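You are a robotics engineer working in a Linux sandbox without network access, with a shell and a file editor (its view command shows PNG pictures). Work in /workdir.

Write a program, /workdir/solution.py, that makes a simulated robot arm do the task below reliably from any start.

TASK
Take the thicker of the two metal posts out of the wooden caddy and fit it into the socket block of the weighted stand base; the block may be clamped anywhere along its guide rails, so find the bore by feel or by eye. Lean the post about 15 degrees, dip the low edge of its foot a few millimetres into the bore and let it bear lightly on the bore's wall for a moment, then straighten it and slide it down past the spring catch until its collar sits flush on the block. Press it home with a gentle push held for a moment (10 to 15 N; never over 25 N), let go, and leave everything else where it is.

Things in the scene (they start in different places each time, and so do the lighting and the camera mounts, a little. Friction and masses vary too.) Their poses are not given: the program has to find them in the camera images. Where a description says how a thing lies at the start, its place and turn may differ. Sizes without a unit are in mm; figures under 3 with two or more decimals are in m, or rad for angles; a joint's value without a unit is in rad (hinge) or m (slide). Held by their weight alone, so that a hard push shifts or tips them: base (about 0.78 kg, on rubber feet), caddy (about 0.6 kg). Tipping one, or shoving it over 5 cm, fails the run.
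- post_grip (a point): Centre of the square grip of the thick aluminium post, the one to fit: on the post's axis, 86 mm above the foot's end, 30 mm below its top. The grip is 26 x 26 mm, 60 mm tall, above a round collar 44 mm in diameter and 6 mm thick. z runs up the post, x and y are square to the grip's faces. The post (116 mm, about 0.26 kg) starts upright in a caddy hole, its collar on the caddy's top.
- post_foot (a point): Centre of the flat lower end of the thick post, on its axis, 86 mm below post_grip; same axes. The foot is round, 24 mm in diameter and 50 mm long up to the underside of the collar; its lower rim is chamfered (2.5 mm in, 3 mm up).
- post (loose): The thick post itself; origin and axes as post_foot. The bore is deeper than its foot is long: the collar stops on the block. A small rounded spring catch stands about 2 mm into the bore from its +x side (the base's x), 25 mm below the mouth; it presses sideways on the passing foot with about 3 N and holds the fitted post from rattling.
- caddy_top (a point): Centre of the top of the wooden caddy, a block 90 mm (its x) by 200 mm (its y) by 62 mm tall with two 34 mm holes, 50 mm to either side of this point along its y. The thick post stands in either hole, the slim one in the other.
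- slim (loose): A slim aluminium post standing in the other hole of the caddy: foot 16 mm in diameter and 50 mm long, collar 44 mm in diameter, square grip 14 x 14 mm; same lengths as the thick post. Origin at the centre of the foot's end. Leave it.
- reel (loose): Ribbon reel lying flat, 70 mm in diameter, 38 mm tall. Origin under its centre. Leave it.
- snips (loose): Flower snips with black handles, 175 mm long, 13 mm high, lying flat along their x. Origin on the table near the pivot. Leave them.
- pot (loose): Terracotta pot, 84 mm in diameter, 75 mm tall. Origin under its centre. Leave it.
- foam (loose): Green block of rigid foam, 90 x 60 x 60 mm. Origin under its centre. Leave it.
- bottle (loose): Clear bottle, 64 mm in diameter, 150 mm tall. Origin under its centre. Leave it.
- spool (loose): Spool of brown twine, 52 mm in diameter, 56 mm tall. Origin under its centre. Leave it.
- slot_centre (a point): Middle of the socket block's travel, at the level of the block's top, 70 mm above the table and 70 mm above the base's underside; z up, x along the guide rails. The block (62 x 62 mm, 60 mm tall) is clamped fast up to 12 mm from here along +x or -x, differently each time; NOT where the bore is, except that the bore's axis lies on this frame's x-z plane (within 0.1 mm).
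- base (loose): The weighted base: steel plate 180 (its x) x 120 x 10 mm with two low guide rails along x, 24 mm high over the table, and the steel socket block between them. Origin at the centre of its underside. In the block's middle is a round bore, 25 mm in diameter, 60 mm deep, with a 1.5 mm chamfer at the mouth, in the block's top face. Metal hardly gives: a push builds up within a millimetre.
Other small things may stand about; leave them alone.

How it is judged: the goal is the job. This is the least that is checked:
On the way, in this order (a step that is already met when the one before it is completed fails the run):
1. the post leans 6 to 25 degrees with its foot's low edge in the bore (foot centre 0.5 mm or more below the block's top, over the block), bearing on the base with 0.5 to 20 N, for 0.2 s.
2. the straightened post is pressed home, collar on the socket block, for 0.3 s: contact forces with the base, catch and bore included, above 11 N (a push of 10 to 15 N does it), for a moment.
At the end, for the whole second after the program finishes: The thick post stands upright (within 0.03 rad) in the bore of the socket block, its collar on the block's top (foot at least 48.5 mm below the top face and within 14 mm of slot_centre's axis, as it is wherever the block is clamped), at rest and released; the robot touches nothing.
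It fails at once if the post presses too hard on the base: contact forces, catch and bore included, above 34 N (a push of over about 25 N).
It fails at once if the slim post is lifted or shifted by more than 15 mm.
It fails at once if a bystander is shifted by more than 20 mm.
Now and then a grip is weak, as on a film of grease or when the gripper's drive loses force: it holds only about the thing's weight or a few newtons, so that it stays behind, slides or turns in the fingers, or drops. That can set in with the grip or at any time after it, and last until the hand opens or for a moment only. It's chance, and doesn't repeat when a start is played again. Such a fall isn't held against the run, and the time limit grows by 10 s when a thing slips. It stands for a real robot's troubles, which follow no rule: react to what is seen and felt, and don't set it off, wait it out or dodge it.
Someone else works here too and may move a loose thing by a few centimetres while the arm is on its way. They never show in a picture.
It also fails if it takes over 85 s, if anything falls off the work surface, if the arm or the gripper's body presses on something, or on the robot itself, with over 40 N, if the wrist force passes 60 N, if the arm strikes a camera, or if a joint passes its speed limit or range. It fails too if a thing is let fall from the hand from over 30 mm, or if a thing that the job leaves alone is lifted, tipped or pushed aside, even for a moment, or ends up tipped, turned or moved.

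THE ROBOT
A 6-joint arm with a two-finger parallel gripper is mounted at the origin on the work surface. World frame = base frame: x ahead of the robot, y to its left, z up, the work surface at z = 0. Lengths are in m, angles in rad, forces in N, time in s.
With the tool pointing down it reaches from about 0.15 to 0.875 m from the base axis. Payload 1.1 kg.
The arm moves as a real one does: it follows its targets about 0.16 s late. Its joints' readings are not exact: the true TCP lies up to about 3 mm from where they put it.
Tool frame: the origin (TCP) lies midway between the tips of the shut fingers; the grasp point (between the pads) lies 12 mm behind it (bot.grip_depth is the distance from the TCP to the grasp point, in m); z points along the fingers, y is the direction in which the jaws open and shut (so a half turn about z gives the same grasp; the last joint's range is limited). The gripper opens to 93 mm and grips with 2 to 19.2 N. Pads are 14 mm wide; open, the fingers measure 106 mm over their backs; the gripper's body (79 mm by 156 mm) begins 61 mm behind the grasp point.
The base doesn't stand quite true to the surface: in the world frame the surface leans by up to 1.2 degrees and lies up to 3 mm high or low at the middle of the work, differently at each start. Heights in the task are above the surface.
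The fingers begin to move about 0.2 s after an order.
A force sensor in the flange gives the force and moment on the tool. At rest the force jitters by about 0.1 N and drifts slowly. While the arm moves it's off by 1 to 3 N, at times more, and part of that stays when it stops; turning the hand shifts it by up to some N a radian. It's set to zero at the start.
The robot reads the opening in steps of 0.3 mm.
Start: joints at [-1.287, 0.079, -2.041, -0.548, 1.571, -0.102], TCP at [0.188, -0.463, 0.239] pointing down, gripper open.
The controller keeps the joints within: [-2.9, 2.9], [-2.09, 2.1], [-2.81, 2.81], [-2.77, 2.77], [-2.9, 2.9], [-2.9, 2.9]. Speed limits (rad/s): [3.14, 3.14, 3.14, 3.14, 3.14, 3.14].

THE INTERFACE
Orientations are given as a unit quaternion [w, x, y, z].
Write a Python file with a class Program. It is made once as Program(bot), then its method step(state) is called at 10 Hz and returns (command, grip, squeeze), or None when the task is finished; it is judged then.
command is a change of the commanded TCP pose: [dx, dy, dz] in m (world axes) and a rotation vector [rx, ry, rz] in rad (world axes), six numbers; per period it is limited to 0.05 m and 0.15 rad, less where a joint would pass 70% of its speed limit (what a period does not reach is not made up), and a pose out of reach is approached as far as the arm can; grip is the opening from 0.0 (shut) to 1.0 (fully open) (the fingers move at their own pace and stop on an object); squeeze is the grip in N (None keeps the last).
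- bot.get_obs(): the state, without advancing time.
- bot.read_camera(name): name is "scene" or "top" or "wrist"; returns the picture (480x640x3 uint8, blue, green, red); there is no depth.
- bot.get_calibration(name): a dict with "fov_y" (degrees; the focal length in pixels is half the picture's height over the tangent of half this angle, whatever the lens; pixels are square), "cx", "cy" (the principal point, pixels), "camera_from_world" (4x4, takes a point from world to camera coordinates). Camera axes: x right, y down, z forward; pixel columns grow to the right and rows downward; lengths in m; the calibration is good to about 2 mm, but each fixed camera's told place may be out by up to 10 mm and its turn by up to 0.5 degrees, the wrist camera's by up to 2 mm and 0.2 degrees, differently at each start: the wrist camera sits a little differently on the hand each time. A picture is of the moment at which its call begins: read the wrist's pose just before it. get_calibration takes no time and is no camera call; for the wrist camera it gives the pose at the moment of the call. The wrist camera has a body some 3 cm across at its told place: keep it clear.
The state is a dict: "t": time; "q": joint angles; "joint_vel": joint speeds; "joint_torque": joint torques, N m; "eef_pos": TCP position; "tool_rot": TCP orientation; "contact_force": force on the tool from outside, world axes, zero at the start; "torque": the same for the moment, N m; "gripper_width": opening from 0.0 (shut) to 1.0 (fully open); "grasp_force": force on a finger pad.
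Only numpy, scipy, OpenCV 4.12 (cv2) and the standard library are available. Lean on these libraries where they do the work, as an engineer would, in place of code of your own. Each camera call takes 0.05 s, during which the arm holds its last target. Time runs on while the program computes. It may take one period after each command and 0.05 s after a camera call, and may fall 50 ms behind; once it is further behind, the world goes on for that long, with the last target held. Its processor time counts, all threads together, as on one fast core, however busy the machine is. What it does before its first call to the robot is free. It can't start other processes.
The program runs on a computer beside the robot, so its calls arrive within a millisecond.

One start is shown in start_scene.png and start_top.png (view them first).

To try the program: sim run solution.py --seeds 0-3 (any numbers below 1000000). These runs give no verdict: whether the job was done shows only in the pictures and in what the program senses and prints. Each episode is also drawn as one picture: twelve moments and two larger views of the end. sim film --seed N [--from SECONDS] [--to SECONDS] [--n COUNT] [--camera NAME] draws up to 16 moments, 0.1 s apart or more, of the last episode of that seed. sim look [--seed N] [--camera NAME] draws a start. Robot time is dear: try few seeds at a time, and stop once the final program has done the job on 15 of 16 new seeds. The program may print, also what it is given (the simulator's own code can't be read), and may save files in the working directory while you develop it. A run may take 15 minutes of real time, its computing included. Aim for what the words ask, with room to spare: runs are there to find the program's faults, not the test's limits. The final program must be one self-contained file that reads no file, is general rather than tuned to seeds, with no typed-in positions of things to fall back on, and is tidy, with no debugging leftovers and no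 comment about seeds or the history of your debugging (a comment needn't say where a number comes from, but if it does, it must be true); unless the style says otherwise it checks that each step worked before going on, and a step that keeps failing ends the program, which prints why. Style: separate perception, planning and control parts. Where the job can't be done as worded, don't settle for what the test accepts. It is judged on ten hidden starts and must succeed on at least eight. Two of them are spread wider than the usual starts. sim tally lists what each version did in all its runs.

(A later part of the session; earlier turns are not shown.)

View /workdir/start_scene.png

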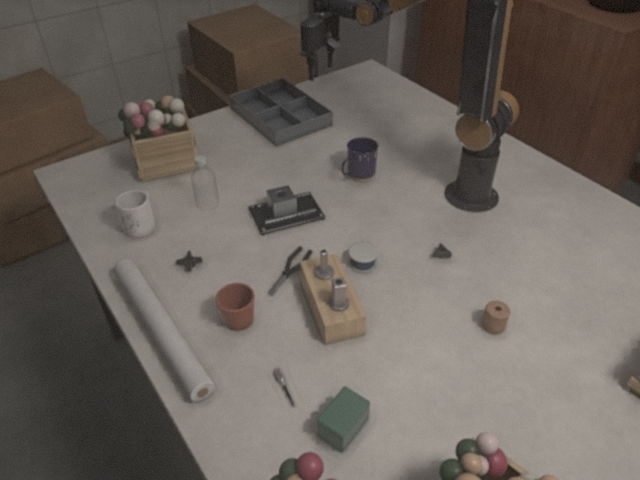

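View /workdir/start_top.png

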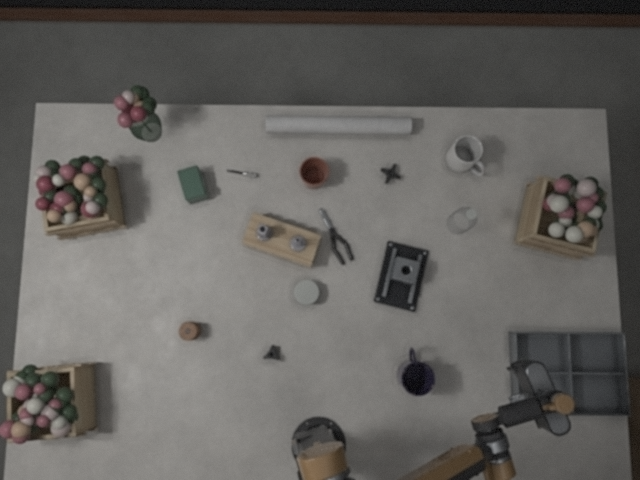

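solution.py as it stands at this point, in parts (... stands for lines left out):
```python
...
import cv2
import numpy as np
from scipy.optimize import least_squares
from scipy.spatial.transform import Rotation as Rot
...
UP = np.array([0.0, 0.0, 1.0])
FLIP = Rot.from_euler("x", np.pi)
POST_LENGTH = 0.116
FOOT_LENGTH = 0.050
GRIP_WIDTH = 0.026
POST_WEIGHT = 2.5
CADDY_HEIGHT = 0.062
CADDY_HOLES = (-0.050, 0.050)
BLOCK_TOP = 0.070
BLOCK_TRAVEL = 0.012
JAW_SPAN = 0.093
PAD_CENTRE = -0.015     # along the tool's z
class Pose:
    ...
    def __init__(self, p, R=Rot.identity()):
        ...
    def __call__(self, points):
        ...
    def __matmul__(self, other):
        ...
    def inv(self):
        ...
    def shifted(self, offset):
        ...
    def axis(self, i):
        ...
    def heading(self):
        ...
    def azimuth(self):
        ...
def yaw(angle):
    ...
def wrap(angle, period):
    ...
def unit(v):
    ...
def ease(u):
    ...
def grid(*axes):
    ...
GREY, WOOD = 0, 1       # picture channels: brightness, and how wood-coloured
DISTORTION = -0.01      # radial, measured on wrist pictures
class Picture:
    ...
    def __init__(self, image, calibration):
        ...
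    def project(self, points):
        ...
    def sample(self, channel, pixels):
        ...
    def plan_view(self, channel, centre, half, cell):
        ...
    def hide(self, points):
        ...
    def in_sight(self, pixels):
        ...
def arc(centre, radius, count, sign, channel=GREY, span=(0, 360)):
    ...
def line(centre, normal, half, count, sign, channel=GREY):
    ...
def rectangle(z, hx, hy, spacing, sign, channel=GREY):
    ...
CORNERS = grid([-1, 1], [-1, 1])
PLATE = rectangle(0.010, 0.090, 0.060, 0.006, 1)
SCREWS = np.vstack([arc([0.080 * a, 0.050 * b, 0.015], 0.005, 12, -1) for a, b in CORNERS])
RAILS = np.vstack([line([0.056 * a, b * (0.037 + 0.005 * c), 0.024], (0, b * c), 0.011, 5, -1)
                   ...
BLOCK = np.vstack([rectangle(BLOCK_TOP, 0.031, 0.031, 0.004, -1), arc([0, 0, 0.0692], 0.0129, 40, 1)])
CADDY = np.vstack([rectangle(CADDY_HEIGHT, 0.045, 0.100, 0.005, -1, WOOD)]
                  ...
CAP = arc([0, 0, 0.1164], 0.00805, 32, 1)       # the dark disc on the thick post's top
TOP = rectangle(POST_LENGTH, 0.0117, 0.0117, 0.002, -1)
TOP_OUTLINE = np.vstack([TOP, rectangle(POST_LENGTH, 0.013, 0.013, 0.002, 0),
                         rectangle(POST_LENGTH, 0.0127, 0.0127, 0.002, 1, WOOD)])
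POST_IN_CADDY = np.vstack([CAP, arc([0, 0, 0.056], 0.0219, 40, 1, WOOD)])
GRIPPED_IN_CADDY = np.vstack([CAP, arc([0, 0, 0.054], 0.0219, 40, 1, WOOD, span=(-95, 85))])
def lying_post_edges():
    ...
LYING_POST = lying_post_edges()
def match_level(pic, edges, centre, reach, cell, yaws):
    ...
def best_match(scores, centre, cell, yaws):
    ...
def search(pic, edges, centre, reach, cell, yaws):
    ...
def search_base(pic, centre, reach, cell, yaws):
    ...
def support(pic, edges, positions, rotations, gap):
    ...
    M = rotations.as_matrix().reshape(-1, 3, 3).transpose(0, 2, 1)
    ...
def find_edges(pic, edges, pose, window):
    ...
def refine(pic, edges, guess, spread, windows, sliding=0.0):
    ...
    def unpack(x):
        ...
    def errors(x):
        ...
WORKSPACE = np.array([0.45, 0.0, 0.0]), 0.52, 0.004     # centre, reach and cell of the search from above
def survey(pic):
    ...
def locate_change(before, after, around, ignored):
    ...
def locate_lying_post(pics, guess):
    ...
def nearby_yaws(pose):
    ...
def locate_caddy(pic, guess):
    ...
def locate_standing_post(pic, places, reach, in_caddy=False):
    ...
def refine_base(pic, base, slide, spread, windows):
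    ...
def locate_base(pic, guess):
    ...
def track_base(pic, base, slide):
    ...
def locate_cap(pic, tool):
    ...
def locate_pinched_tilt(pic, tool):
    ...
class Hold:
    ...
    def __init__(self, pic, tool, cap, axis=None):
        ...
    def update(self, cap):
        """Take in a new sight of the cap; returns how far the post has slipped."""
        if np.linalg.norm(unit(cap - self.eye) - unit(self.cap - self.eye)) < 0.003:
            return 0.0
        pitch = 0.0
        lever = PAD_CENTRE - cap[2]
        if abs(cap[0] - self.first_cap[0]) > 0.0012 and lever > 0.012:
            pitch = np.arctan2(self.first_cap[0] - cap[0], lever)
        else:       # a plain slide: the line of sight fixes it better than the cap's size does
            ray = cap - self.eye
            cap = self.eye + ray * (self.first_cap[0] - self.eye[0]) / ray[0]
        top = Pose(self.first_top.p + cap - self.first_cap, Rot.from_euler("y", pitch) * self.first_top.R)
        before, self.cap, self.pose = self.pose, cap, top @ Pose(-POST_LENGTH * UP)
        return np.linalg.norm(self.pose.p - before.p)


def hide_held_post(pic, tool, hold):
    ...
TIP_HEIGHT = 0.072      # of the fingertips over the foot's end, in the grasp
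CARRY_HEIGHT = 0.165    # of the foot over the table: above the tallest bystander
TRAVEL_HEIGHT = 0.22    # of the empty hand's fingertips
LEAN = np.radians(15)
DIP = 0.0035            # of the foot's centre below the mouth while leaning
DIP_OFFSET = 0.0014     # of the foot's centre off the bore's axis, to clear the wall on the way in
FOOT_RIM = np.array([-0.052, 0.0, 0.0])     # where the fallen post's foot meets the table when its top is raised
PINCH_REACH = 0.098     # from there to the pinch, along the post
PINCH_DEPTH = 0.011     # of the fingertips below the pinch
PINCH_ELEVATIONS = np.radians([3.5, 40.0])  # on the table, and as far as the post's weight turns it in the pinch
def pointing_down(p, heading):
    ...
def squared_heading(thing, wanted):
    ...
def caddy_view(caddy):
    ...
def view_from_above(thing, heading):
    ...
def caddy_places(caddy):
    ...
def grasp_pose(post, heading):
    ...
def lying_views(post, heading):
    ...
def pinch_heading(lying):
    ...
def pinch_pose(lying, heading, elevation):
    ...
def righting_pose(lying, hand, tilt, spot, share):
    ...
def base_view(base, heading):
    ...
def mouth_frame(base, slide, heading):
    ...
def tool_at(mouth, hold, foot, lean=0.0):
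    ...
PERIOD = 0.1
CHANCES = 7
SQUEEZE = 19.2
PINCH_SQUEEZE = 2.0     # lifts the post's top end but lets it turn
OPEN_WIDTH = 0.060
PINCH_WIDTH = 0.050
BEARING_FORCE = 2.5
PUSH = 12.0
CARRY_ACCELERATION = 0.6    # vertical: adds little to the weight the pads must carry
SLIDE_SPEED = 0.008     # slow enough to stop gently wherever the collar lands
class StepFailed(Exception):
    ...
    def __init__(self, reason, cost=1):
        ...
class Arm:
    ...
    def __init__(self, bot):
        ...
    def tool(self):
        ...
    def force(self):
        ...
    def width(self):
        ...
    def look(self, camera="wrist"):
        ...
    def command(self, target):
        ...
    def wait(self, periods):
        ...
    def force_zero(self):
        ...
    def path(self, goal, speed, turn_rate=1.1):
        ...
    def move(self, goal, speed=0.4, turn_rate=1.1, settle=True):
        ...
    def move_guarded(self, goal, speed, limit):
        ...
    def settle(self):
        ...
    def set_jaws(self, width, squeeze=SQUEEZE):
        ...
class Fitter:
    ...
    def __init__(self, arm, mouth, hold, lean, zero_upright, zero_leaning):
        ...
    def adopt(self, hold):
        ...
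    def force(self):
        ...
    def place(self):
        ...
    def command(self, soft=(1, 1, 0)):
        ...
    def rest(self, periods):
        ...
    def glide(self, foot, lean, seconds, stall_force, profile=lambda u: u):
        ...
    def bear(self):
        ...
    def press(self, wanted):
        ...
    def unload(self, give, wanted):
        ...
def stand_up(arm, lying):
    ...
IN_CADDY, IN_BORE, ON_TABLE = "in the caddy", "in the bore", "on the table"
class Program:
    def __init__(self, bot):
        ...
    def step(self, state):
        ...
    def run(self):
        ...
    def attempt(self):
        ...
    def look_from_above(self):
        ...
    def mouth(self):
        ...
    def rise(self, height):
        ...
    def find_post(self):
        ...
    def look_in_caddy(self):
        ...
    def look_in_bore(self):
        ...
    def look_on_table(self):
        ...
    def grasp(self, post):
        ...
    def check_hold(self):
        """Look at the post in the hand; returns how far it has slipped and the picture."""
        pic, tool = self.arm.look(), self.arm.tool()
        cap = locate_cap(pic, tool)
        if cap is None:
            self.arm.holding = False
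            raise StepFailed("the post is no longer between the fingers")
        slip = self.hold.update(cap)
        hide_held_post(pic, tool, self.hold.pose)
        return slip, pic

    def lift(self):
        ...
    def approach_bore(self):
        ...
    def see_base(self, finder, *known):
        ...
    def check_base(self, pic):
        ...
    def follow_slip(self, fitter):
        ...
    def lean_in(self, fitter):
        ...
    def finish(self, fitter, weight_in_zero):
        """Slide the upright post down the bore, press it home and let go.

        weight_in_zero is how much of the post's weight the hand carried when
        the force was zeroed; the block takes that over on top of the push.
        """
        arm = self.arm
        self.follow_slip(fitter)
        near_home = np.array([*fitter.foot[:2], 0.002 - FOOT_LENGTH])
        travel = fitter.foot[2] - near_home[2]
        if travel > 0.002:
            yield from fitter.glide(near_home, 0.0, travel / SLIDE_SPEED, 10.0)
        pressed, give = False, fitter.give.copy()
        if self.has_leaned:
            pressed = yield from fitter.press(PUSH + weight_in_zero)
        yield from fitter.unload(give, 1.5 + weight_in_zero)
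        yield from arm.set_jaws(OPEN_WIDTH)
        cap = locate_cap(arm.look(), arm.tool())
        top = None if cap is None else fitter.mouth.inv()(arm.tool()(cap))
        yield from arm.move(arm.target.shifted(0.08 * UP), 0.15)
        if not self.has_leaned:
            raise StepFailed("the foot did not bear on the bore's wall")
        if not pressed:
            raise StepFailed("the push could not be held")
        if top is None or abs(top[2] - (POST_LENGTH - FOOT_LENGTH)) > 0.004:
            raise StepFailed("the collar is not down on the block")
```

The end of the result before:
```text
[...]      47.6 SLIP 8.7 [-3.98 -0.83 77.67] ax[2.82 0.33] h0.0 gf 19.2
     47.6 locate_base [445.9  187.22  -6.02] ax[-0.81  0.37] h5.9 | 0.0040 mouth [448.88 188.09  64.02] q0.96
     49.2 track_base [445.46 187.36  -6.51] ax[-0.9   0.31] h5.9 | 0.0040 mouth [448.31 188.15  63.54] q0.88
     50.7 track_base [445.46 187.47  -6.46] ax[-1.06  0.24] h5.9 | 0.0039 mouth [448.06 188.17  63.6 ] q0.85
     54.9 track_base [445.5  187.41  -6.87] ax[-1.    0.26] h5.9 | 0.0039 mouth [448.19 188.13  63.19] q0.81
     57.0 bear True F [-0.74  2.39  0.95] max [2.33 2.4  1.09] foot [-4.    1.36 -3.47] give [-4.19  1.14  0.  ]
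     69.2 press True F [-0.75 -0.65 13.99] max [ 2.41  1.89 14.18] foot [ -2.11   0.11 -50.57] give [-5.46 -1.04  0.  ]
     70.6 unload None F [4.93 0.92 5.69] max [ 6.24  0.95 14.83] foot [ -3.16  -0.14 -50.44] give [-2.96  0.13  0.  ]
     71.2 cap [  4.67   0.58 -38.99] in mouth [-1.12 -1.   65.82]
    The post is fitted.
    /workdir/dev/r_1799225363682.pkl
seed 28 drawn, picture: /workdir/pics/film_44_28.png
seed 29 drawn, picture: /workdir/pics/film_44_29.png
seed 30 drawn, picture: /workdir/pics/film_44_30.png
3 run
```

```bash
cd /workdir; python3 - <<'E'
s=open('solution.py').read()
s=s.replace("> 0.0012 and lever","> 0.0028 and lever")
s=s.replace('''        if cap is None:
            self.arm.holding = False
            raise StepFailed("the post is no longer between the fingers")
        slip = self.hold.update(cap)
''','''        slip = 0.0 if cap is None else self.hold.update(cap)      # a lost post shows in the jaws' width
''')
s=s.replace("(POST_LENGTH - FOOT_LENGTH)) > 0.004","(POST_LENGTH - FOOT_LENGTH)) > 0.003")
open('solution.py','w').write(s)
E
sed -n '175,1000p' solution.py; awk 'length>120' solution.py
```

```text


LYING_POST = lying_post_edges()


def match_level(pic, edges, centre, reach, cell, yaws):
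    """Score a flat, level edge model at each yaw and each cell around centre."""
    size = int(np.hypot(edges[:, 0], edges[:, 1]).max() / cell) + 2
    view = pic.plan_view(int(edges[0, 7]), centre + edges[:, 2].mean() * UP, int(reach / cell) + size, cell)
    slope = np.dstack(np.gradient(cv2.GaussianBlur(view, (0, 0), 0.7))[::-1])
    slope /= np.linalg.norm(slope, axis=2, keepdims=True) + 2.0
    scores = []
    for turn in map(yaw, yaws):
        col, row = np.round(turn.apply(edges[:, :3])[:, :2] / cell).astype(int).T + size
        template = np.zeros((2 * size + 1, 2 * size + 1, 2), np.float32)
        np.add.at(template, (row, col), turn.apply(edges[:, 3:6])[:, :2] * edges[:, 6:7])
        scores.append(cv2.matchTemplate(slope, template, cv2.TM_CCORR) / len(edges))
    return np.array(scores)


def best_match(scores, centre, cell, yaws):
    k, row, col = np.unravel_index(scores.argmax(), scores.shape)
    half = scores.shape[1] // 2
    return Pose(centre + cell * np.array([col - half, row - half, 0]), yaw(yaws[k])), scores.max()


def search(pic, edges, centre, reach, cell, yaws):
    return best_match(match_level(pic, edges, centre, reach, cell, yaws), centre, cell, yaws)


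def search_base(pic, centre, reach, cell, yaws):
    """Like search, for the base, whose block may sit off the plate's middle."""
    plate = match_level(pic, np.vstack([PLATE, SCREWS, RAILS]), centre, reach, cell, yaws)
    play = np.ones((2 * int(BLOCK_TRAVEL / cell) + 3,) * 2, np.uint8)
    block = np.array([cv2.dilate(s, play) for s in match_level(pic, BLOCK, centre, reach, cell, yaws)])
    return best_match((2 * plate + block) / 3, centre, cell, yaws)


def support(pic, edges, positions, rotations, gap):
    """Score an edge model at each of many poses."""
    M = rotations.as_matrix().reshape(-1, 3, 3).transpose(0, 2, 1)
    inner, outer = (pic.project((edges[:, :3] + k * gap * edges[:, 3:6]) @ M + positions[:, None]) for k in (-1, 1))
    rise = np.where(edges[:, 7] == GREY, *(pic.sample(c, outer) - pic.sample(c, inner) for c in (GREY, WOOD)))
    rise = np.where(edges[:, 6] == 0, abs(rise), rise * edges[:, 6])
    return (rise / (abs(rise) + 8)).mean(1)


def find_edges(pic, edges, pose, window):
    """Look across each model edge, window pixels each way, for the real one.

    Returns the pixels found, the directions looked in, and which points had an
    edge and which were in sight at all.
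    """
    points, normals = pose(edges[:, :3]), pose.R.apply(edges[:, 3:6])
    pixels = pic.project(points)
    along = unit(pic.project(points + 1e-4 * np.cross(normals, pose.axis(2))) - pixels)
    across = along[:, ::-1] * [-1, 1]
    across *= np.sign(((pic.project(points + 1e-4 * normals) - pixels) * across).sum(1))[:, None]
    offsets = np.arange(-window - 1, window + 1.1, 0.25)
    scan = pixels[:, None] + offsets[:, None] * across[:, None]
    grey, wood = (np.mean([pic.sample(c, scan + k * along[:, None]) for k in (-1, 0, 1)], 0) for c in (GREY, WOOD))
    profile = np.where(edges[:, 7:8] == GREY, grey, wood)
    rise, offsets = profile[:, 8:] - profile[:, :-8], offsets[4:-4]
    rise = np.where(edges[:, 6:7] == 0, abs(rise), rise * edges[:, 6:7])
    best = (rise * (1 - 0.5 * (offsets / window) ** 2)).argmax(1)
    seen = pic.in_sight(pixels)
    found = seen & (rise[np.arange(len(best)), best] > 4) & (abs(offsets[best]) < window)
    return pixels + offsets[best, None] * across, across, found, seen


def refine(pic, edges, guess, spread, windows, sliding=0.0):
    """Fit a model's pose to the picture's edges.

    spread says how far off the guess may be: along its axes (3), about them (3)
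    and in the slide along x of the points flagged in sliding.
    Returns the pose, the slide and the share of the edges in sight that fit.
    """
    slides = np.zeros_like(edges)
    slides[:, 0] = sliding

    def unpack(x):
        x = x * spread
        return guess @ Pose(x[:3], Rot.from_rotvec(x[3:6])), x[6]

    def errors(x):
        pose, slide = unpack(x)
        return ((pic.project(pose((edges + slide * slides)[:, :3])) - pixels) * across).sum(1)[found]

    x = np.zeros(7)
    for window in windows:
        pose, slide = unpack(x)
        pixels, across, found, seen = find_edges(pic, edges + slide * slides, pose, window)
        soft = 0.2 * window
        x = least_squares(lambda x: np.r_[soft * np.arcsinh(errors(x) / soft), x], x, max_nfev=6).x
    return *unpack(x), (abs(errors(x)) < 1.0).sum() / max(seen.sum(), len(edges) / 3)


WORKSPACE = np.array([0.45, 0.0, 0.0]), 0.52, 0.004     # centre, reach and cell of the search from above


def survey(pic):
    """Rough poses of the caddy and the base in the top picture, or None."""
    yaws = np.radians(np.arange(0, 180, 6))
    caddy, caddy_score = search(pic, CADDY, *WORKSPACE, yaws)
    base, base_score = search_base(pic, *WORKSPACE, yaws)
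    return (caddy, base) if min(caddy_score, base_score) > 0.45 else None


def locate_change(before, after, around, ignored):
    """The rough pose of a post-sized change between two top pictures, near a point, or None.

    ignored lists the (pose, half length, half width) of things whose changes don't count.
    """
    centre, reach, cell = WORKSPACE
    half = int(reach / cell)
    old, new = (pic.plan_view(GREY, centre + 0.02 * UP, half, cell) for pic in (before, after))
    change = np.clip(abs(new - old * np.median(new / (old + 1e-3))) / 8 - 0.4, 0, 1)
    ticks = np.arange(-half, half + 1) * cell
    cells = grid(ticks, ticks, [0]) + centre
    counts = np.linalg.norm((cells - around)[:, :2], axis=1) < 0.35
    counts &= np.linalg.norm(cells[:, :2], axis=1) > 0.22       # nearer in, it is the arm itself
    for thing, *size in ignored:
        counts &= (abs(thing.inv()(cells)[:, :2]) > size).any(1)
    change *= counts.reshape(change.shape)
    yaws = np.radians(np.arange(0, 180, 10))
    near = grid(ticks[half - 16:half + 17], ticks[half - 16:half + 17], [0])
    scores = []
    for turn in map(yaw, yaws):
        bar = (abs(turn.inv().apply(near)[:, :2]) < [0.058, 0.017]).all(1).reshape(33, 33)
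        scores.append(cv2.filter2D(change, -1, bar / bar.sum()))
    pose, score = best_match(np.array(scores), centre, cell, yaws)
    return pose if score > 0.4 else None


def locate_lying_post(pics, guess):
    """The fallen post near the guess (which may be end for end), or None.

    Pictures from two sides tell the post from its shadow.
    """
    pose, score = guess, 0.0
    for shifts, heights, turns, gap in ((np.arange(-32, 33, 2), [-3, 3], np.r_[-18:19:3, 162:199:3], 0.001),
                                        (np.arange(-3, 3.1, 0.6), np.arange(-6, 7, 2), np.r_[-3:4], 0.0006)):
        places = pose.p + grid(shifts, shifts, heights) / 1000
        turns = yaw(pose.heading() + np.radians(turns))
        scores = np.array([np.mean([support(pic, LYING_POST, places, turn, gap) for pic in pics], 0) for turn in turns])
        k, i = np.unravel_index(scores.argmax(), scores.shape)
        pose, score = Pose(places[i], turns[k]), scores.max()
    return pose if score > 0.35 else None


def nearby_yaws(pose):
    return pose.heading() + np.radians(np.arange(-30, 31, 3))


def locate_caddy(pic, guess):
    caddy, score = search(pic, CADDY, guess.p, 0.07, 0.002, nearby_yaws(guess))
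    return caddy if score > 0.45 else None


def locate_standing_post(pic, places, reach, in_caddy=False):
    """The thick post, upright within reach of one of the places, or None."""
    post, score = max((search(pic, CAP, p, reach, 0.0007, [0]) for p in places), key=lambda m: m[1])
    if score < 0.72:
        return None
    edges = POST_IN_CADDY if in_caddy else CAP
    tilt = 0.005 if in_caddy else 0.0
    post, _, _ = refine(pic, edges, post, [0.005, 0.005, 0.005, tilt, tilt, 0, 0], (5, 3, 2))
    turns = post.R * yaw(np.radians(np.arange(90)))
    scores = support(pic, TOP_OUTLINE, np.tile(post.p, (len(turns), 1)), turns, 0.0006)
    if scores.max() - np.median(scores) < 0.08:      # a dark disc without the square round it
        return None
    post = Pose(post.p, turns[scores.argmax()])
    post, _, share = refine(pic, np.vstack([edges, TOP]), post, [0.003, 0.003, 0.003, tilt, tilt, 0.02, 0], (2, 2))
    return post if share > 0.35 else None


def refine_base(pic, base, slide, spread, windows):
    plate = PLATE.copy()
    faces_camera = ((base.inv()(pic.eye) - plate[:, :3]) * plate[:, 3:6]).sum(1) > 0
    plate[faces_camera, 2] = 0.0        # there the outline is the plate's lower edge
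    edges = np.vstack([plate, SCREWS, BLOCK])
    sliding = np.arange(len(edges)) >= len(edges) - len(BLOCK)
    edges[sliding, 0] += slide
    base, change, share = refine(pic, edges, base, spread, windows, sliding)
    return (base, slide + change) if share > 0.55 else None


def locate_base(pic, guess):
    """The base's pose and how far its block is clamped off the middle, or None."""
    base, _ = search_base(pic, guess.p, 0.07, 0.002, nearby_yaws(guess))
    block, _ = search(pic, BLOCK, base.p, 0.018, 0.001, [base.heading()])
    spread = [0.005, 0.005, 0.005, 0.015, 0.015, 0.05, 0.005]
    return refine_base(pic, base, base.inv()(block.p)[0], spread, (7, 4, 2.5, 2))


def track_base(pic, base, slide):
    """Like locate_base, for a base that should be where it was last seen."""
    return refine_base(pic, base, slide, [0.002, 0.002, 0.002, 0.003, 0.003, 0.01, 0.0001], (5, 3, 2))


def locate_cap(pic, tool):
    """The centre of the post's top in the tool frame, or None if it is not between the fingers."""
    straight = tool.R * FLIP
    feet = tool(grid(np.arange(-20, 21), np.arange(-7, 8), np.arange(-58, -1, 2)) / 1000 + POST_LENGTH * UP)
    scores = support(pic, CAP, feet, straight, 0.0008)
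    guess = Pose(feet[scores.argmax()], straight)
    post, _, share = refine(pic, CAP, guess, [0.01, 0.01, 0.01, 0, 0, 0, 0], (4, 2, 2))
    return tool.inv()(post(POST_LENGTH * UP)) if scores.max() > 0.5 and share > 0.6 else None


def locate_pinched_tilt(pic, tool):
    """How far from upright the pinched post leans towards the camera, by its cap's ellipse, or None."""
    edges = CAP.copy()
    edges[:, 2] = 0.0
    tops = tool(grid(np.arange(0, 26), np.arange(-3, 4), np.arange(-34, -9, 2)) / 1000)
    turns = tool.R * FLIP * Rot.from_euler("y", np.radians(np.arange(40, 76, 5)))
    scores = np.array([support(pic, edges, tops, turn, 0.0008) for turn in turns])
    k, i = np.unravel_index(scores.argmax(), scores.shape)
    top, _, share = refine(pic, edges, Pose(tops[i], turns[k]), [0.01, 0.01, 0.01, 0, 0.2, 0, 0], (3, 2, 2))
    return np.arccos(-top.axis(2) @ tool.axis(2)) if scores.max() > 0.5 and share > 0.7 else None


class Hold:
    """The post's pose in the tool frame: measured at the grasp, then followed by its cap."""

    def __init__(self, pic, tool, cap, axis=None):
        """axis is the post's direction, if known; in the caddy the collar shows it."""
        straight = tool.R * FLIP
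        if axis is None:
            edges = GRIPPED_IN_CADDY.copy()
            edges[:, 2] -= POST_LENGTH
            spread = [0.01, 0.01, 0.01, 0.015, 0.015, 0, 0]
            top, _, _ = refine(pic, edges, Pose(tool(cap), straight), spread, (8, 4, 2, 2))
        else:
            top = Pose(tool(cap), Rot.align_vectors(axis, straight.apply(UP))[0] * straight)
        self.first_cap, self.first_top = cap, tool.inv() @ top
        self.eye = tool.inv()(pic.eye)
        self.cap = cap
        self.pose = self.first_top @ Pose(-POST_LENGTH * UP)

    def update(self, cap):
        """Take in a new sight of the cap; returns how far the post has slipped."""
        if np.linalg.norm(unit(cap - self.eye) - unit(self.cap - self.eye)) < 0.003:
            return 0.0
        pitch = 0.0
        lever = PAD_CENTRE - cap[2]
        if abs(cap[0] - self.first_cap[0]) > 0.0028 and lever > 0.012:
            pitch = np.arctan2(self.first_cap[0] - cap[0], lever)
        else:       # a plain slide: the line of sight fixes it better than the cap's size does
            ray = cap - self.eye
            cap = self.eye + ray * (self.first_cap[0] - self.eye[0]) / ray[0]
        top = Pose(self.first_top.p + cap - self.first_cap, Rot.from_euler("y", pitch) * self.first_top.R)
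        before, self.cap, self.pose = self.pose, cap, top @ Pose(-POST_LENGTH * UP)
        return np.linalg.norm(self.pose.p - before.p)


def hide_held_post(pic, tool, hold):
    """Keep the post and the fingers out of the search for other things' edges."""
    post = tool @ hold
    for radius, heights in ((0.014, (0.0, 0.050)), (0.024, (0.049, 0.057))):
        pic.hide(post(np.vstack([arc([0, 0, z], radius, 16, 0)[:, :3] for z in heights])))
    pic.hide(post(grid([-0.014, 0.014], [-0.014, 0.014], [0.056, POST_LENGTH])))
    pic.hide(tool(np.vstack([grid([-0.008, 0.008], [-0.021, 0.021], [0.002]),
                             grid([-0.012, 0.012], [-0.036, 0.036], [-0.050])])))


# ------------------------------------------------------------------ planning

TIP_HEIGHT = 0.072      # of the fingertips over the foot's end, in the grasp
CARRY_HEIGHT = 0.165    # of the foot over the table: above the tallest bystander
TRAVEL_HEIGHT = 0.22    # of the empty hand's fingertips
LEAN = np.radians(15)
DIP = 0.0035            # of the foot's centre below the mouth while leaning
DIP_OFFSET = 0.0014     # of the foot's centre off the bore's axis, to clear the wall on the way in
FOOT_RIM = np.array([-0.052, 0.0, 0.0])     # where the fallen post's foot meets the table when its top is raised
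PINCH_REACH = 0.098     # from there to the pinch, along the post
PINCH_DEPTH = 0.011     # of the fingertips below the pinch
PINCH_ELEVATIONS = np.radians([3.5, 40.0])  # on the table, and as far as the post's weight turns it in the pinch


def pointing_down(p, heading):
    return Pose(p, yaw(heading) * FLIP)


def squared_heading(thing, wanted):
    """Of the four headings square to a thing, the one nearest to wanted."""
    return wanted + wrap(thing.heading() - wanted, np.pi / 2)


def caddy_view(caddy):
    """A tool pose from which the wrist camera sees both holes."""
    heading = caddy.azimuth() + wrap(caddy.heading() - caddy.azimuth(), np.pi)
    return pointing_down(caddy.p + 0.24 * UP, heading)


def view_from_above(thing, heading):
    return pointing_down(thing.p + TRAVEL_HEIGHT * UP, squared_heading(thing, (thing.azimuth() + heading) / 2))


def caddy_places(caddy):
    """Where the foot of a post standing in either hole would be."""
    return [caddy([0, y, CADDY_HEIGHT - FOOT_LENGTH]) for y in CADDY_HOLES]


def grasp_pose(post, heading):
    return pointing_down(post(TIP_HEIGHT * UP), squared_heading(post, heading))


def lying_views(post, heading):
    """Tool poses that put the wrist camera over the fallen post, a little to either side."""
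    heading += wrap(post.heading() - heading, np.pi)
    return [pointing_down(post.p + yaw(heading).apply([-0.050, y, 0.17]), heading) for y in (-0.065, 0.020)]
< truncated lines 313-507 >
...         yield self.command()

    def glide(self, foot, lean, seconds, stall_force, profile=lambda u: u):
        """Go to a foot place and lean, slowing as the upward force nears stall_force."""
        start, start_lean, done, stalled = self.foot, self.lean, 0.0, 0
        for _ in range(int(2 * seconds / PERIOD) + 15):
            pace = np.clip(1.3 * (1 - self.force()[2] / stall_force), -0.5, 1)
            stalled = stalled + 1 if pace < 0.2 else 0
            done = np.clip(done + pace * PERIOD / seconds, 0, 1)
            self.foot = start + profile(done) * (foot - start)
            self.lean = start_lean + profile(done) * (lean - start_lean)
            yield self.command()
            if done == 1 or stalled > 10:
                break
        return done == 1

    def bear(self):
        """Lay the foot's low edge against the bore's wall and keep it there a moment."""
        start, held, touched = self.foot[1], 0, False
        for _ in range(60):
            force = self.force()[1]
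            held = held + 1 if force > 0.6 * BEARING_FORCE else 0
            if held >= 8 or start - self.foot[1] > 0.006:
                break
            step = np.clip(0.00006 * (force - BEARING_FORCE), -0.00015, 0.0003)
            if held and not touched:        # drop the arm's lag, or the force would run on
                touched, step = True, self.place()[1] - self.give[1] - self.foot[1]
            self.foot = self.foot + [0, step, 0]
            yield self.command(soft=(1, 0, 0))
        return held >= 8

    def press(self, wanted):
        """Bring the downward force gradually to wanted and keep it there a moment."""
        held = 0
        for _ in range(140):
            force = self.force()[2]
            held = held + 1 if abs(force - wanted) < 1.2 else 0
            if held >= 8:
                return True
            limit = 0.0004 if force < 4.0 else 0.00018
            self.foot = self.foot + np.clip(0.00005 * (force - wanted), -limit, 0.0002) * UP
            yield self.command()
        return False

    def unload(self, give, wanted):
        """Ease the force off to wanted. The arm sagged sideways under it, so the give goes back too."""
        give_step = (give - self.give) / 14
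        for _ in range(14):
            self.foot = self.foot + np.clip(0.00005 * (self.force()[2] - wanted), 0, 0.0004) * UP
            self.give = self.give + give_step
            yield self.command(soft=(0.5, 0.5, 0))


def stand_up(arm, lying):
    """Set the fallen post on its foot; returns where it stands.

    Pinched lightly near its top and raised, it turns in the fingers by its own
    weight. Gripped firmly, it is turned the rest of the way with the hand.
    """
    heading = pinch_heading(lying)
    low, high = PINCH_ELEVATIONS
    pinch = pinch_pose(lying, heading, low)
    arm.opening = PINCH_WIDTH / JAW_SPAN
    halfway = (heading + arm.target.heading()) / 2
    yield from arm.move(pointing_down(pinch.p + 0.16 * UP, halfway), 0.25, settle=False)
    yield from arm.move(pinch.shifted(0.15 * UP), 0.25, settle=False)
    yield from arm.move(pinch.shifted(0.09 * UP), 0.15)
    if not (yield from arm.move_guarded(pinch, 0.05, 4.0)):
        raise StepFailed("there is no room for the hand at the fallen post", cost=CHANCES)
    for _ in range(4):      # lying on a corner, it takes a few bites to roll it square
        yield from arm.set_jaws(0.0)
        if abs(arm.width() - GRIP_WIDTH) < 0.0013:
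            break
        yield from arm.set_jaws(PINCH_WIDTH)
    else:
        raise StepFailed("the fingers did not shut on the fallen post's grip", cost=4)
    yield from arm.set_jaws(0.0, PINCH_SQUEEZE)
    for share in ease(np.linspace(0, 1, 18)):
        yield arm.command(pinch_pose(lying, heading, low + share * (high - low)))
    yield from arm.set_jaws(0.0)
    half_up = arm.target
    tilt = locate_pinched_tilt(arm.look(), arm.tool()) or np.pi / 2 - high
    spot = lying([0.025, 0, 0])     # under its grip the table is known to be bare
    for share in ease(np.linspace(0, 1, 24)):
        yield arm.command(righting_pose(lying, half_up, tilt, spot + 0.010 * UP, share))
    yield from arm.wait(3)
    yield from arm.move_guarded(arm.target.shifted(-0.022 * UP), 0.012, 3.0)
    yield from arm.set_jaws(OPEN_WIDTH)
    yield from arm.move(arm.target.shifted(0.06 * UP), 0.15, settle=False)
    yield from arm.move(pointing_down(spot + 0.16 * UP, (heading + lying.azimuth()) / 2), 0.2, settle=False)
    return spot


# ------------------------------------------------------------------ the task

IN_CADDY, IN_BORE, ON_TABLE = "in the caddy", "in the bore", "on the table"


class Program:
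    def __init__(self, bot):
        self.arm = Arm(bot)
        self.home = self.arm.target
        self.first_picture = self.caddy = self.base = self.hold = None
        self.slide = 0.0
        self.up = UP                # the table's normal
        self.last_held = None       # where the hand last had the post
        self.table_spot = None      # where the post was stood up after a fall
        self.stands = IN_CADDY      # where the post last stood
        self.has_leaned = False
        self.steps = self.run()

    def step(self, state):
        self.arm.state = state
        if self.arm.holding:
            self.last_held = state["eef_pos"]
        return next(self.steps, None)

    def run(self):
        chances = CHANCES
        while chances > 0:
            try:
                yield from self.attempt()
                print("The post is fitted.")
                return
            except StepFailed as failure:
                print(f"At {self.arm.state['t']:.1f} s: {failure}.")
                chances -= failure.cost
        print("Giving up: the steps above keep failing.")

    def attempt(self):
        """Take the job from wherever the last attempt left it to its end."""
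        if self.first_picture is None:
            self.first_picture = self.look_from_above()
        if not self.arm.holding:
            post = yield from self.find_post()
            yield from self.grasp(post)
            if self.stands == IN_BORE and self.has_leaned:
                zero = yield from self.arm.force_zero()
                fitter = Fitter(self.arm, self.mouth(), self.hold.pose, 0.0, zero, zero)
                return (yield from self.finish(fitter, weight_in_zero=0.0))
            self.has_leaned = False
            yield from self.lift()
        fitter = yield from self.approach_bore()
        yield from self.lean_in(fitter)
        yield from self.finish(fitter, weight_in_zero=POST_WEIGHT)

    def look_from_above(self):
        pic = self.arm.look("top")
        found = survey(pic)
        if found is None:
            raise StepFailed("the caddy and the base are not both in the top picture")
        self.caddy = found[0]
        if self.base is None or np.linalg.norm((found[1].p - self.base.p)[:2]) > 0.03:
            self.base = found[1]
        return pic

    def mouth(self):
        return mouth_frame(self.base, self.slide, self.arm.target.heading())

    def rise(self, height):
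        target = self.arm.target
        if target.p[2] < height:
            yield from self.arm.move(target.shifted((height - target.p[2]) * UP), 0.25, settle=False)

    def find_post(self):
        """Find the post, standing it up if it has fallen. A hole it was last held over comes first."""
        arm = self.arm
        if arm.width() < OPEN_WIDTH - 0.005:
            yield from arm.set_jaws(OPEN_WIDTH)
        places = [IN_CADDY, IN_BORE, ON_TABLE]
        if self.last_held is not None:
            distance = {IN_CADDY: np.linalg.norm((self.last_held - self.caddy.p)[:2]) - 0.08,
                        IN_BORE: np.linalg.norm((self.last_held - self.base.p)[:2]) - 0.04, ON_TABLE: 0.0}
            places.sort(key=distance.get)
        looks = {IN_CADDY: self.look_in_caddy, IN_BORE: self.look_in_bore, ON_TABLE: self.look_on_table}
        for place in places:
            post = yield from looks[place]()
            if post is not None:
                self.stands = place
                return post
        raise StepFailed("the post is not to be found", cost=4)

    def look_in_caddy(self):
        yield from self.rise(TRAVEL_HEIGHT)
        yield from self.arm.move(caddy_view(self.caddy))
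        pic = self.arm.look()
        self.caddy = locate_caddy(pic, self.caddy) or self.caddy
        return locate_standing_post(pic, caddy_places(self.caddy), 0.016, in_caddy=True)

    def look_in_bore(self):
        yield from self.rise(TRAVEL_HEIGHT)
        yield from self.arm.move(view_from_above(self.base, self.arm.target.heading()))
        places = [self.mouth()(-depth * UP) for depth in (FOOT_LENGTH, 0.035, 0.020)]
        return locate_standing_post(self.arm.look(), places, 0.016)

    def look_on_table(self):
        arm = self.arm
        if self.last_held is None:
            return None
        if self.table_spot is None:
            yield from self.rise(TRAVEL_HEIGHT)
            yield from arm.move(self.home, 0.6)
            ignored = [(self.base, 0.10, 0.07), (self.caddy, 0.06, 0.115)]
            pic = self.look_from_above()
            rough = locate_change(self.first_picture, pic, self.last_held, ignored + [(self.base, 0.10, 0.07)])
            if rough is None:
                return None
            views, pics = lying_views(rough, rough.azimuth()), []
            yield from arm.move(Pose([*views[0].p[:2], arm.target.p[2]], views[0].R), 0.6, settle=False)
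            for view in views:
                yield from arm.move(view, 0.25)
                pics.append(arm.look())
            post = locate_standing_post(pics[-1], [rough.p], 0.06)
            if post is not None:
                return post
            lying = locate_lying_post(pics, rough)
            if lying is None:
                return None
            self.table_spot = yield from stand_up(arm, lying)
        spot, self.table_spot = Pose(self.table_spot), None
        yield from self.rise(spot.p[2] + 0.15)
        yield from arm.settle()
        return locate_standing_post(arm.look(), [spot.p], 0.03)

    def grasp(self, post):
        arm = self.arm
        heading = (post.azimuth() + arm.target.heading()) / 2
        for _ in range(3):
            grasp = grasp_pose(post, heading)
            yield from arm.move(grasp.shifted(0.062 * UP), 0.3)
            post = locate_standing_post(arm.look(), [post.p], 0.05, self.stands == IN_CADDY)
            if post is None:
                raise StepFailed("the post is not where it was seen")
            heading = grasp.heading()
            if np.linalg.norm((post.p - grasp.p)[:2]) < 0.008:
                break
        arm.opening = OPEN_WIDTH / JAW_SPAN
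        if not (yield from arm.move_guarded(grasp_pose(post, heading), 0.1, 8.0)):
            raise StepFailed("the hand met something on its way down to the post")
        cap = locate_cap(arm.look(), arm.tool())
        if cap is None or max(abs(cap[:2])) > 0.008:
            raise StepFailed("the post is not midway between the open fingers")
        offset = cap + (POST_LENGTH - TIP_HEIGHT) * UP
        if max(abs(offset)) > 0.003:
            yield from arm.move(arm.target @ Pose(offset), 0.03)
        yield from arm.set_jaws(0.0)
        pic = arm.look()
        cap = locate_cap(pic, arm.tool())
        if cap is None or abs(arm.width() - GRIP_WIDTH) > 0.002:
            raise StepFailed("the fingers did not shut squarely on the post's grip")
        self.hold = Hold(pic, arm.tool(), cap, None if self.stands == IN_CADDY else self.up)
        self.up = (arm.tool() @ self.hold.pose).axis(2)
        arm.holding = True

    def check_hold(self):
        """Look at the post in the hand; returns how far it has slipped and the picture."""
        pic, tool = self.arm.look(), self.arm.tool()
        cap = locate_cap(pic, tool)
        slip = 0.0 if cap is None else self.hold.update(cap)      # a lost post shows in the jaws' width
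        hide_held_post(pic, tool, self.hold.pose)
        return slip, pic

    def lift(self):
        """Draw the post up, checking the grip while it can still be set back."""
        arm = self.arm
        start = arm.target
        clear = 0.065 if self.stands == IN_BORE else CARRY_HEIGHT - (start @ self.hold.pose).p[2]
        if self.stands == ON_TABLE:
            self.table_spot = (start @ self.hold.pose).p
        for height, speed in ((0.025, 0.08), (clear, 0.25)):
            yield from arm.move(start.shifted(height * self.up), speed)
            slip, _ = self.check_hold()
            if slip > 0.002:
                yield from arm.move_guarded(start.shifted(min(slip, height) * self.up), 0.06, 5.0)
                yield from arm.set_jaws(OPEN_WIDTH)
                raise StepFailed("the post slipped as it was lifted")
        self.table_spot = None

    def approach_bore(self):
        """Find the bore and hold the post leaning just above it; returns a Fitter."""
        arm = self.arm
        heading = squared_heading(self.base, (self.base.azimuth() + arm.target.heading()) / 2)
        view = base_view(self.base, heading)
        yield from self.rise(view.p[2])
        yield from arm.move(Pose([*view.p[:2], arm.target.p[2]], view.R), settle=False)
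        yield from arm.move(view, 0.2)
        self.base, self.slide = self.see_base(locate_base, self.base)
        above = tool_at(self.mouth(), self.hold.pose, [0, 0, 0.012])
        if not (yield from arm.move_guarded(above, 0.15, 6.0)):
            raise StepFailed("the post met something above the block")
        zero_upright = yield from arm.force_zero()
        self.base, self.slide = self.see_base(track_base, self.base, self.slide)
        self.up = self.base.axis(2)
        mouth = mouth_frame(self.base, self.slide, heading)
        yield from arm.move(tool_at(mouth, self.hold.pose, [0, DIP_OFFSET, 0.008], LEAN), 0.1, 0.5)
        zero_leaning = yield from arm.force_zero()
        self.check_base(self.check_hold()[1])
        return Fitter(arm, mouth, self.hold.pose, LEAN, zero_upright, zero_leaning)

    def see_base(self, finder, *known):
        _, pic = self.check_hold()
        found = finder(pic, *known)
        if found is None:
            raise StepFailed("the base is not where it was seen")
        return found

    def check_base(self, pic):
        found = track_base(pic, self.base, self.slide)
        if found is None or np.linalg.norm((found[0].p - self.base.p)[:2]) > 0.003:
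            raise StepFailed("the base has moved")

    def follow_slip(self, fitter):
        """Tell the fitter if the post has slipped in the hand; returns the picture."""
        slip, pic = self.check_hold()
        if slip:
            fitter.adopt(self.hold.pose)
        return pic

    def lean_in(self, fitter):
        """Dip the leaning foot into the bore, let it bear on the wall, and straighten it."""
```

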